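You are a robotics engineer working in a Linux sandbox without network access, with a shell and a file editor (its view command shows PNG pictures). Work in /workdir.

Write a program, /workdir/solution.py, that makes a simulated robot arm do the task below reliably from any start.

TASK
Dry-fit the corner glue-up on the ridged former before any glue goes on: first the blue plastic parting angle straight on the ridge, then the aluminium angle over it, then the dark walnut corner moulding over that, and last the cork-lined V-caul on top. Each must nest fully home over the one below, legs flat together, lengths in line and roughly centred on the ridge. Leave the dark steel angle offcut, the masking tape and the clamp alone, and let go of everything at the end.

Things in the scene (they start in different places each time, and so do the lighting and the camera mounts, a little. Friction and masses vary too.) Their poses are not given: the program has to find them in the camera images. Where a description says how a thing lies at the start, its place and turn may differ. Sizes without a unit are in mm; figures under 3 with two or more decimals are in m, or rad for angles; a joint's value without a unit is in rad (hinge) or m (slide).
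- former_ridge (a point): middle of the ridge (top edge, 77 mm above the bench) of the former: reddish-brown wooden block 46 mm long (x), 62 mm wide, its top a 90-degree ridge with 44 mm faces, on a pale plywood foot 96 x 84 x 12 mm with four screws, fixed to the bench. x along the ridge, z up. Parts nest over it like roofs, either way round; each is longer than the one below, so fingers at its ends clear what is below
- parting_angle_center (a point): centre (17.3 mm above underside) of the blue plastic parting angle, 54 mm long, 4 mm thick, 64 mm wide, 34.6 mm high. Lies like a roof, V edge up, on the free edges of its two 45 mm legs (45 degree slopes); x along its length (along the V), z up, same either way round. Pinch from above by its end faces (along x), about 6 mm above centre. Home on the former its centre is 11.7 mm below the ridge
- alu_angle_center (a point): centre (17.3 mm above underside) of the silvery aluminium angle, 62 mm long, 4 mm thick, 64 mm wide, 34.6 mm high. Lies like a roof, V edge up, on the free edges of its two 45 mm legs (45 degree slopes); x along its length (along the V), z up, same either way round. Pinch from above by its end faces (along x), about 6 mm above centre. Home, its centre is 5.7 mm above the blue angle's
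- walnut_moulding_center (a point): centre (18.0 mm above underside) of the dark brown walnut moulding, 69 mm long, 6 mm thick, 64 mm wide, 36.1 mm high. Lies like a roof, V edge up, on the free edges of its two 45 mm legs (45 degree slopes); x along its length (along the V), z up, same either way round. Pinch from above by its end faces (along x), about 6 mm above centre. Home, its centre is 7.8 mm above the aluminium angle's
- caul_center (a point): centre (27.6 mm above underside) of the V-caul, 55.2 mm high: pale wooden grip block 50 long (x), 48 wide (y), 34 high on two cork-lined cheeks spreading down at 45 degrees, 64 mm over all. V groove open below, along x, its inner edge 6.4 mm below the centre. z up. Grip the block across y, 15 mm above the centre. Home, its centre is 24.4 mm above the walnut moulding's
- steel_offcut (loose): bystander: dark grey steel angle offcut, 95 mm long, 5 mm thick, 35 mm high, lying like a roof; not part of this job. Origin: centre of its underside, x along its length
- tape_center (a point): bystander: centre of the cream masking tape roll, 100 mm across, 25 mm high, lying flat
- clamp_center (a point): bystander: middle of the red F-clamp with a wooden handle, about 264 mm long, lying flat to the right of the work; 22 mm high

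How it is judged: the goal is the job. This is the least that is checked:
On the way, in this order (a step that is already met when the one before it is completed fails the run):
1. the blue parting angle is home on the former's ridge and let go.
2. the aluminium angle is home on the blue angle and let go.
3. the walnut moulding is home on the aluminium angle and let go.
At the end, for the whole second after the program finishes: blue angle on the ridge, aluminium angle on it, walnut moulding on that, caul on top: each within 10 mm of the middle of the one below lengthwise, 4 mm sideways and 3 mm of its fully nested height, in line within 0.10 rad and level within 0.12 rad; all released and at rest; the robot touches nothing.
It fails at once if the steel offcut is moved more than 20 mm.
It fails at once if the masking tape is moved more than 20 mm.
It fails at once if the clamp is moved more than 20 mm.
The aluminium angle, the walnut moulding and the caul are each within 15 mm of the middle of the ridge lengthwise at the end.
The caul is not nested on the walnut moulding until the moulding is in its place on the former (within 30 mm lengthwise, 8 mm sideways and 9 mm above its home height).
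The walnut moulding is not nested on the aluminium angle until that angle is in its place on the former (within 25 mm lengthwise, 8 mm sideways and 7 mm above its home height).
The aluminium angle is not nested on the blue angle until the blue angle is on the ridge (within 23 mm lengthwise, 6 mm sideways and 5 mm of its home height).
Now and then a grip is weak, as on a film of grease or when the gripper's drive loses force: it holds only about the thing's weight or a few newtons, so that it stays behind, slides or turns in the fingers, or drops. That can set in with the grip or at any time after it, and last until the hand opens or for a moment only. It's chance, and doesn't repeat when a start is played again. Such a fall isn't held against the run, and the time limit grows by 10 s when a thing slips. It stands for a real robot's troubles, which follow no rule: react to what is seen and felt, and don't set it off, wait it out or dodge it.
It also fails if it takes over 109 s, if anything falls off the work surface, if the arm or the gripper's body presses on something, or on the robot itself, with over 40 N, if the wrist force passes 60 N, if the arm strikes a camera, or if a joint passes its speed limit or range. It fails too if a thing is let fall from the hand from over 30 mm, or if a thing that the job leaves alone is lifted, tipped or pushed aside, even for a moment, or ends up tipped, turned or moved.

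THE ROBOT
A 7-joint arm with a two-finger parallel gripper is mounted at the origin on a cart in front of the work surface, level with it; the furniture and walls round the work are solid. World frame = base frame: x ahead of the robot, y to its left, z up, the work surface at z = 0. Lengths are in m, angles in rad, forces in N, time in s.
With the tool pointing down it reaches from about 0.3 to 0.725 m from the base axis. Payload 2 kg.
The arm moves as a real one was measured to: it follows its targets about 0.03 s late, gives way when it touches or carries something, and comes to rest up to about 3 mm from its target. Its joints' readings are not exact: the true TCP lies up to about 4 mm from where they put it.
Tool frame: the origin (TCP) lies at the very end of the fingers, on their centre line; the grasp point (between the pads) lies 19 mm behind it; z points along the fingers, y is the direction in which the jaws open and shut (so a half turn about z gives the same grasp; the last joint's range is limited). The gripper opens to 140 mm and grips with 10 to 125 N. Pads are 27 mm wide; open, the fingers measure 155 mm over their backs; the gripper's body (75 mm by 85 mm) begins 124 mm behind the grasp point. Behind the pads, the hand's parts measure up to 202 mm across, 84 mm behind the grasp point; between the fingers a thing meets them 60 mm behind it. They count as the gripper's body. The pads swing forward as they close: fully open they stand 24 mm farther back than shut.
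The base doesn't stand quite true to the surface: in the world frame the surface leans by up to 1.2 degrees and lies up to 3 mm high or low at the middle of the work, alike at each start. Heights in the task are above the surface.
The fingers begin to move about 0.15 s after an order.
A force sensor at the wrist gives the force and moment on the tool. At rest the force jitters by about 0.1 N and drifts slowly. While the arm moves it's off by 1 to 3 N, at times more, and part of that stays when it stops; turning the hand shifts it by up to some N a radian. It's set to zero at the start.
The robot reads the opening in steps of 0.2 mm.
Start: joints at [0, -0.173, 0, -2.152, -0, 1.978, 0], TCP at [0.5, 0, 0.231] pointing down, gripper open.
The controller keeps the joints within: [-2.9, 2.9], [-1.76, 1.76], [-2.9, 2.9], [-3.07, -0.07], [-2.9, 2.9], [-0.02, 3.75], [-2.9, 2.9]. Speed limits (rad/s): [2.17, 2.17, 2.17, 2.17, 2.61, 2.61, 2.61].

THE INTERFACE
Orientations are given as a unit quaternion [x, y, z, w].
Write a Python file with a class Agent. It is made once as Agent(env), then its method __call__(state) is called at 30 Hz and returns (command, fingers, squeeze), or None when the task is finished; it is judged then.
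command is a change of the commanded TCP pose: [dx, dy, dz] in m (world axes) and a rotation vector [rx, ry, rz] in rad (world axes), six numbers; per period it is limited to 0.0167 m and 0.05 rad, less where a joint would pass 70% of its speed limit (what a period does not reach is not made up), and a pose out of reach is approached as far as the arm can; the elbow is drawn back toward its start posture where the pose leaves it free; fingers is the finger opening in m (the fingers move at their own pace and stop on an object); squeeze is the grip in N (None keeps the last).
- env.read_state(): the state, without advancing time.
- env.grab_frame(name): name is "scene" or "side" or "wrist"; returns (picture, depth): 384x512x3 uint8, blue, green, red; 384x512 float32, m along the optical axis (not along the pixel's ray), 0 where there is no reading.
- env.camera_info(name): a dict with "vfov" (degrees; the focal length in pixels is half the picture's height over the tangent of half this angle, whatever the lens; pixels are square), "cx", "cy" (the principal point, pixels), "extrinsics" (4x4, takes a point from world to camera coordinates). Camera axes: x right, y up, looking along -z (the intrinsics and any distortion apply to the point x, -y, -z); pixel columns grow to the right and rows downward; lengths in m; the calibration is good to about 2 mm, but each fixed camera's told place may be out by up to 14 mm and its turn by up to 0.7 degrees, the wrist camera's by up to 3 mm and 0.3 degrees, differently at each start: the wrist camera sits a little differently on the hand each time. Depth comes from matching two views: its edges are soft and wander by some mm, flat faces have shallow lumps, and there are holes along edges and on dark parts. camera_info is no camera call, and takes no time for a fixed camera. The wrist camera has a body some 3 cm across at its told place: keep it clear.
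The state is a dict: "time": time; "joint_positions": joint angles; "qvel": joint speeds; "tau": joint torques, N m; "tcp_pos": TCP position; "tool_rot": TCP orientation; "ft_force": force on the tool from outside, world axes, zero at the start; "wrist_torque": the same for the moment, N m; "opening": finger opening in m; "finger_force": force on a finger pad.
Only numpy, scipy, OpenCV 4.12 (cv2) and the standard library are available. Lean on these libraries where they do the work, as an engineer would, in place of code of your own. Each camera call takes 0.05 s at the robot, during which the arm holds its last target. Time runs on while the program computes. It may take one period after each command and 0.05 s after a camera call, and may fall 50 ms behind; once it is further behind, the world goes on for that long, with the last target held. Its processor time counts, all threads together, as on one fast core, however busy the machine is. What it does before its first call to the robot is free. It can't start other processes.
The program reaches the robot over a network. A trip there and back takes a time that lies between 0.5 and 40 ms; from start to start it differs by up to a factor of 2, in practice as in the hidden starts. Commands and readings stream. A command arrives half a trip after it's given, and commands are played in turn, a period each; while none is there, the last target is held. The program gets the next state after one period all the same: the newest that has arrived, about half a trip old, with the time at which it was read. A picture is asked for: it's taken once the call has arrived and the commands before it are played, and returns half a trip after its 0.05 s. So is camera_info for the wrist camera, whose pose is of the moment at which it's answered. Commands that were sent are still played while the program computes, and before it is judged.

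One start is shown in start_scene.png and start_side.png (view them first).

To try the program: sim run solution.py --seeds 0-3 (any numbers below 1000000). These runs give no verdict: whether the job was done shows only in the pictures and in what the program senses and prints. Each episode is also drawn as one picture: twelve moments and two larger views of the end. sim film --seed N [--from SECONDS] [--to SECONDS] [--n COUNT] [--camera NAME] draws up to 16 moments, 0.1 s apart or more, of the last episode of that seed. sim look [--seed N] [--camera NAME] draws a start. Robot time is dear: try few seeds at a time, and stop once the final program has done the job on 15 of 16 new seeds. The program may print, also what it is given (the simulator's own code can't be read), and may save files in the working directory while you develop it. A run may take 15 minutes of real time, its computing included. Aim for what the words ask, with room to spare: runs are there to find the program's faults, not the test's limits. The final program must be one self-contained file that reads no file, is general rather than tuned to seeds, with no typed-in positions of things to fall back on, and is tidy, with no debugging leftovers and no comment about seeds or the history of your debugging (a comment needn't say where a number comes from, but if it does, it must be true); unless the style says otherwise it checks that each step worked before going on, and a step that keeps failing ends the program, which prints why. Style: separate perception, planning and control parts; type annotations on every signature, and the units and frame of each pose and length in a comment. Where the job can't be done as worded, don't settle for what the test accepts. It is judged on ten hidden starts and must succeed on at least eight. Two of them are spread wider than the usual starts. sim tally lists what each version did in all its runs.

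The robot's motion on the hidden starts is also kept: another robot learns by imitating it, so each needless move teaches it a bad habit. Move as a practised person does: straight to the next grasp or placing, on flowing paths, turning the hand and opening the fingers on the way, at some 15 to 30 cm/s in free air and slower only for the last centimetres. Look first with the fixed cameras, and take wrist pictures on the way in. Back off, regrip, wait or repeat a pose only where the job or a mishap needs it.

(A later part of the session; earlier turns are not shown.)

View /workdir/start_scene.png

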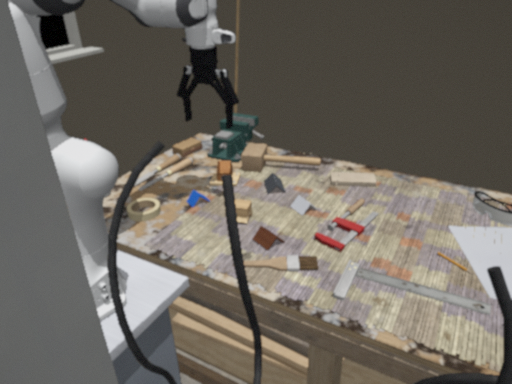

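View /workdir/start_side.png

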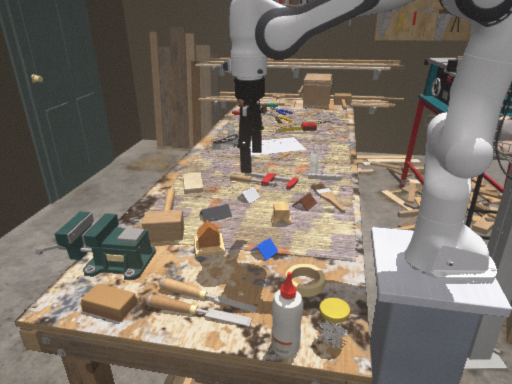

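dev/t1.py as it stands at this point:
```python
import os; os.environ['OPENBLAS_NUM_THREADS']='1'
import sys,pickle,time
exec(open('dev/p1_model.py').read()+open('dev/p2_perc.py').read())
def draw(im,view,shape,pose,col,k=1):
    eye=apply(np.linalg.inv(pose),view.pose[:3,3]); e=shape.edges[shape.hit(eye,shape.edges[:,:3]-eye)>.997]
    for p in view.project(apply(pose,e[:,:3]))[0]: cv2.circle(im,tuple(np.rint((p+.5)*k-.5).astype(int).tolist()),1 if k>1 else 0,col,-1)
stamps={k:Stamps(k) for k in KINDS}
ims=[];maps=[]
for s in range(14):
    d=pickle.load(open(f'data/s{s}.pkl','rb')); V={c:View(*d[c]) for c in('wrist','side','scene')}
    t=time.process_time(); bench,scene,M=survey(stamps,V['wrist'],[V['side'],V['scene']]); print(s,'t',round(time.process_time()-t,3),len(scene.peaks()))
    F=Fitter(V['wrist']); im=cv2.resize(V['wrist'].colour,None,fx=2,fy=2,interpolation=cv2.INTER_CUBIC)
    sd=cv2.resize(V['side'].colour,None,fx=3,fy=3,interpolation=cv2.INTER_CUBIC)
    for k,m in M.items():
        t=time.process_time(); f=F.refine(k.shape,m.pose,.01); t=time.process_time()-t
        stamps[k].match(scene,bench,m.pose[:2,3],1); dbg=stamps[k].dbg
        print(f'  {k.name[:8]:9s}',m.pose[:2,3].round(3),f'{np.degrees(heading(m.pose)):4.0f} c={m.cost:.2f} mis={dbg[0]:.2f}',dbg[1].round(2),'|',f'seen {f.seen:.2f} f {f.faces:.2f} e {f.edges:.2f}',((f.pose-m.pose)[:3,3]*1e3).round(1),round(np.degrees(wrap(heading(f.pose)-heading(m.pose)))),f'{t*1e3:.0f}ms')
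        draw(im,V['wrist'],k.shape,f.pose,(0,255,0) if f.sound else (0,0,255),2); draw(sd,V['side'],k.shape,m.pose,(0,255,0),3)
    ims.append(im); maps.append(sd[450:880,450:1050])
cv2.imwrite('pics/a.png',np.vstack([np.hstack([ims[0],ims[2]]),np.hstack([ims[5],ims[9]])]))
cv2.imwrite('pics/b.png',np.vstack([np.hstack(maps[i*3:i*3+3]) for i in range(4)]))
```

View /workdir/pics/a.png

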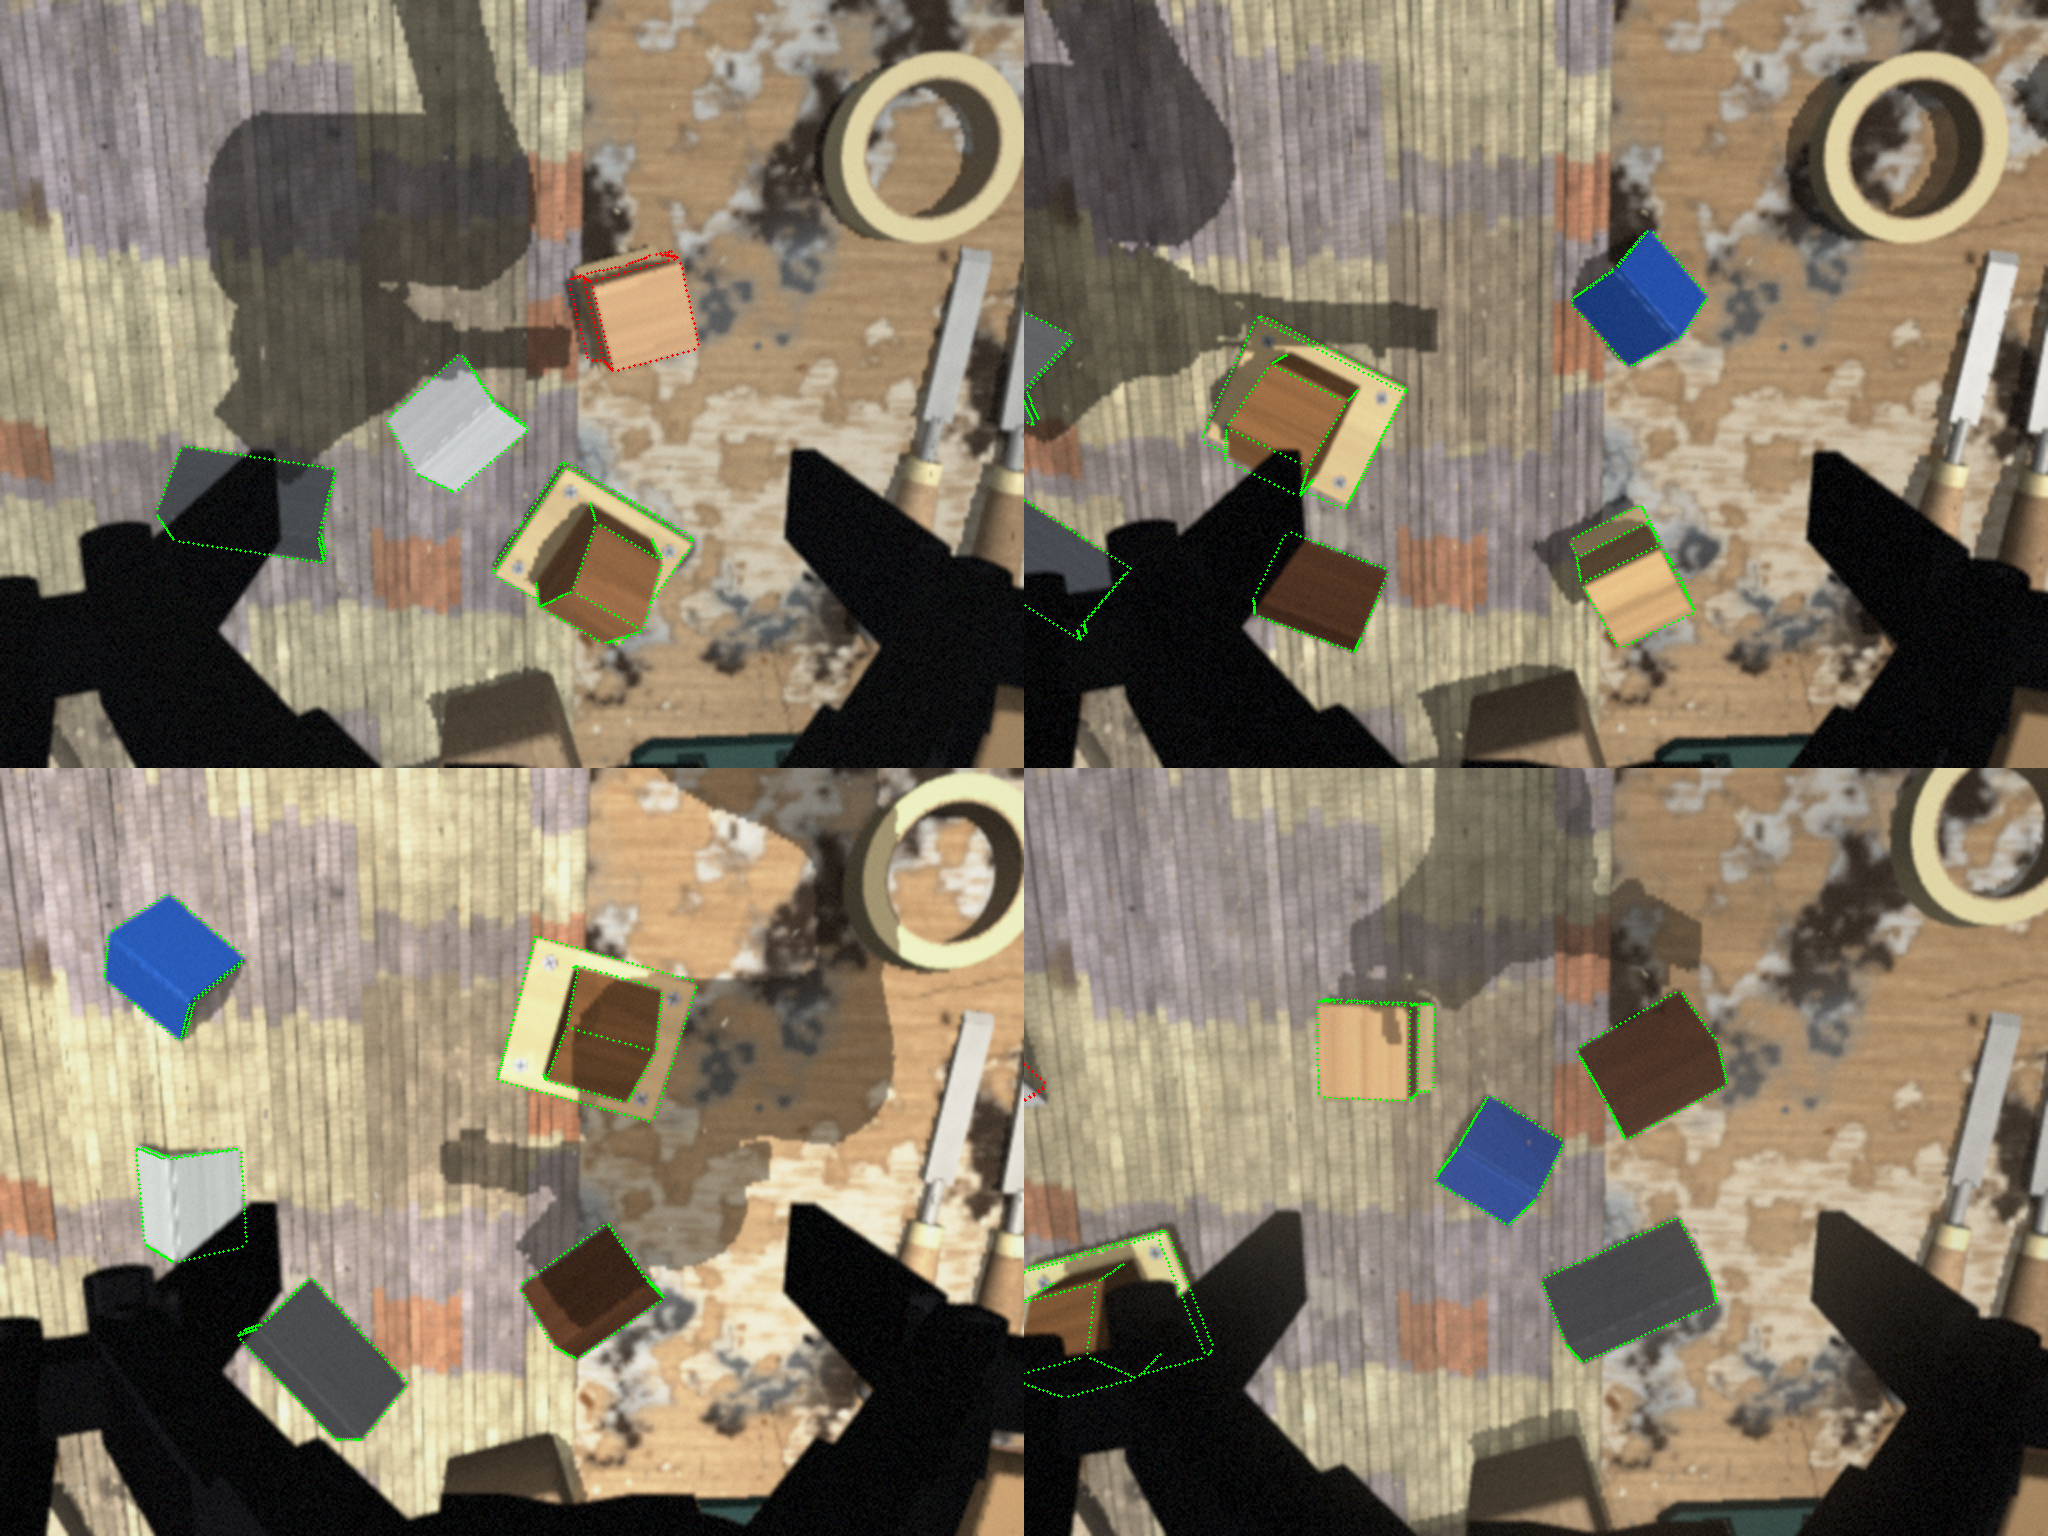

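View /workdir/pics/b.png

```bash
cd /workdir; cat > dev/t2.py <<'E'
import os; os.environ['OPENBLAS_NUM_THREADS']='1'
import sys,pickle,time
exec(open('dev/p1_model.py').read()+open('dev/p2_perc.py').read())
stamps={k:Stamps(k) for k in KINDS}
rows=[]
for s in (0,1,2,8,9,11):
    d=pickle.load(open(f'data/s{s}.pkl','rb')); V={c:View(*d[c]) for c in('wrist','side','scene')}
    bench,scene,M=survey(stamps,V['wrist'],[V['side'],V['scene']])
    L=scene.layers; h=cv2.applyColorMap(np.clip((L[...,0]+.01)/.09*255,0,255).astype(np.uint8),cv2.COLORMAP_TURBO)*scene.weight[...,None]
    g=L[...,3]-(L[...,1]+L[...,2])/3; c=np.exp(np.dstack([g+L[...,2],g,g+L[...,1]]))*150*scene.weight[...,None]
    for p in scene.peaks():
        i,j=np.rint((p-MAP_CORNER)/CELL).astype(int); h[i,j]=255
    rows.append(np.hstack([h[40:220,70:370],c[40:220,70:370]]).clip(0,255).astype(np.uint8))
cv2.imwrite('pics/a.png',cv2.resize(np.hstack([np.vstack(rows[:3]),np.vstack(rows[3:])]),None,fx=1.7,fy=1.7))
E
python3 dev/t2.py
```

View /workdir/pics/a.png

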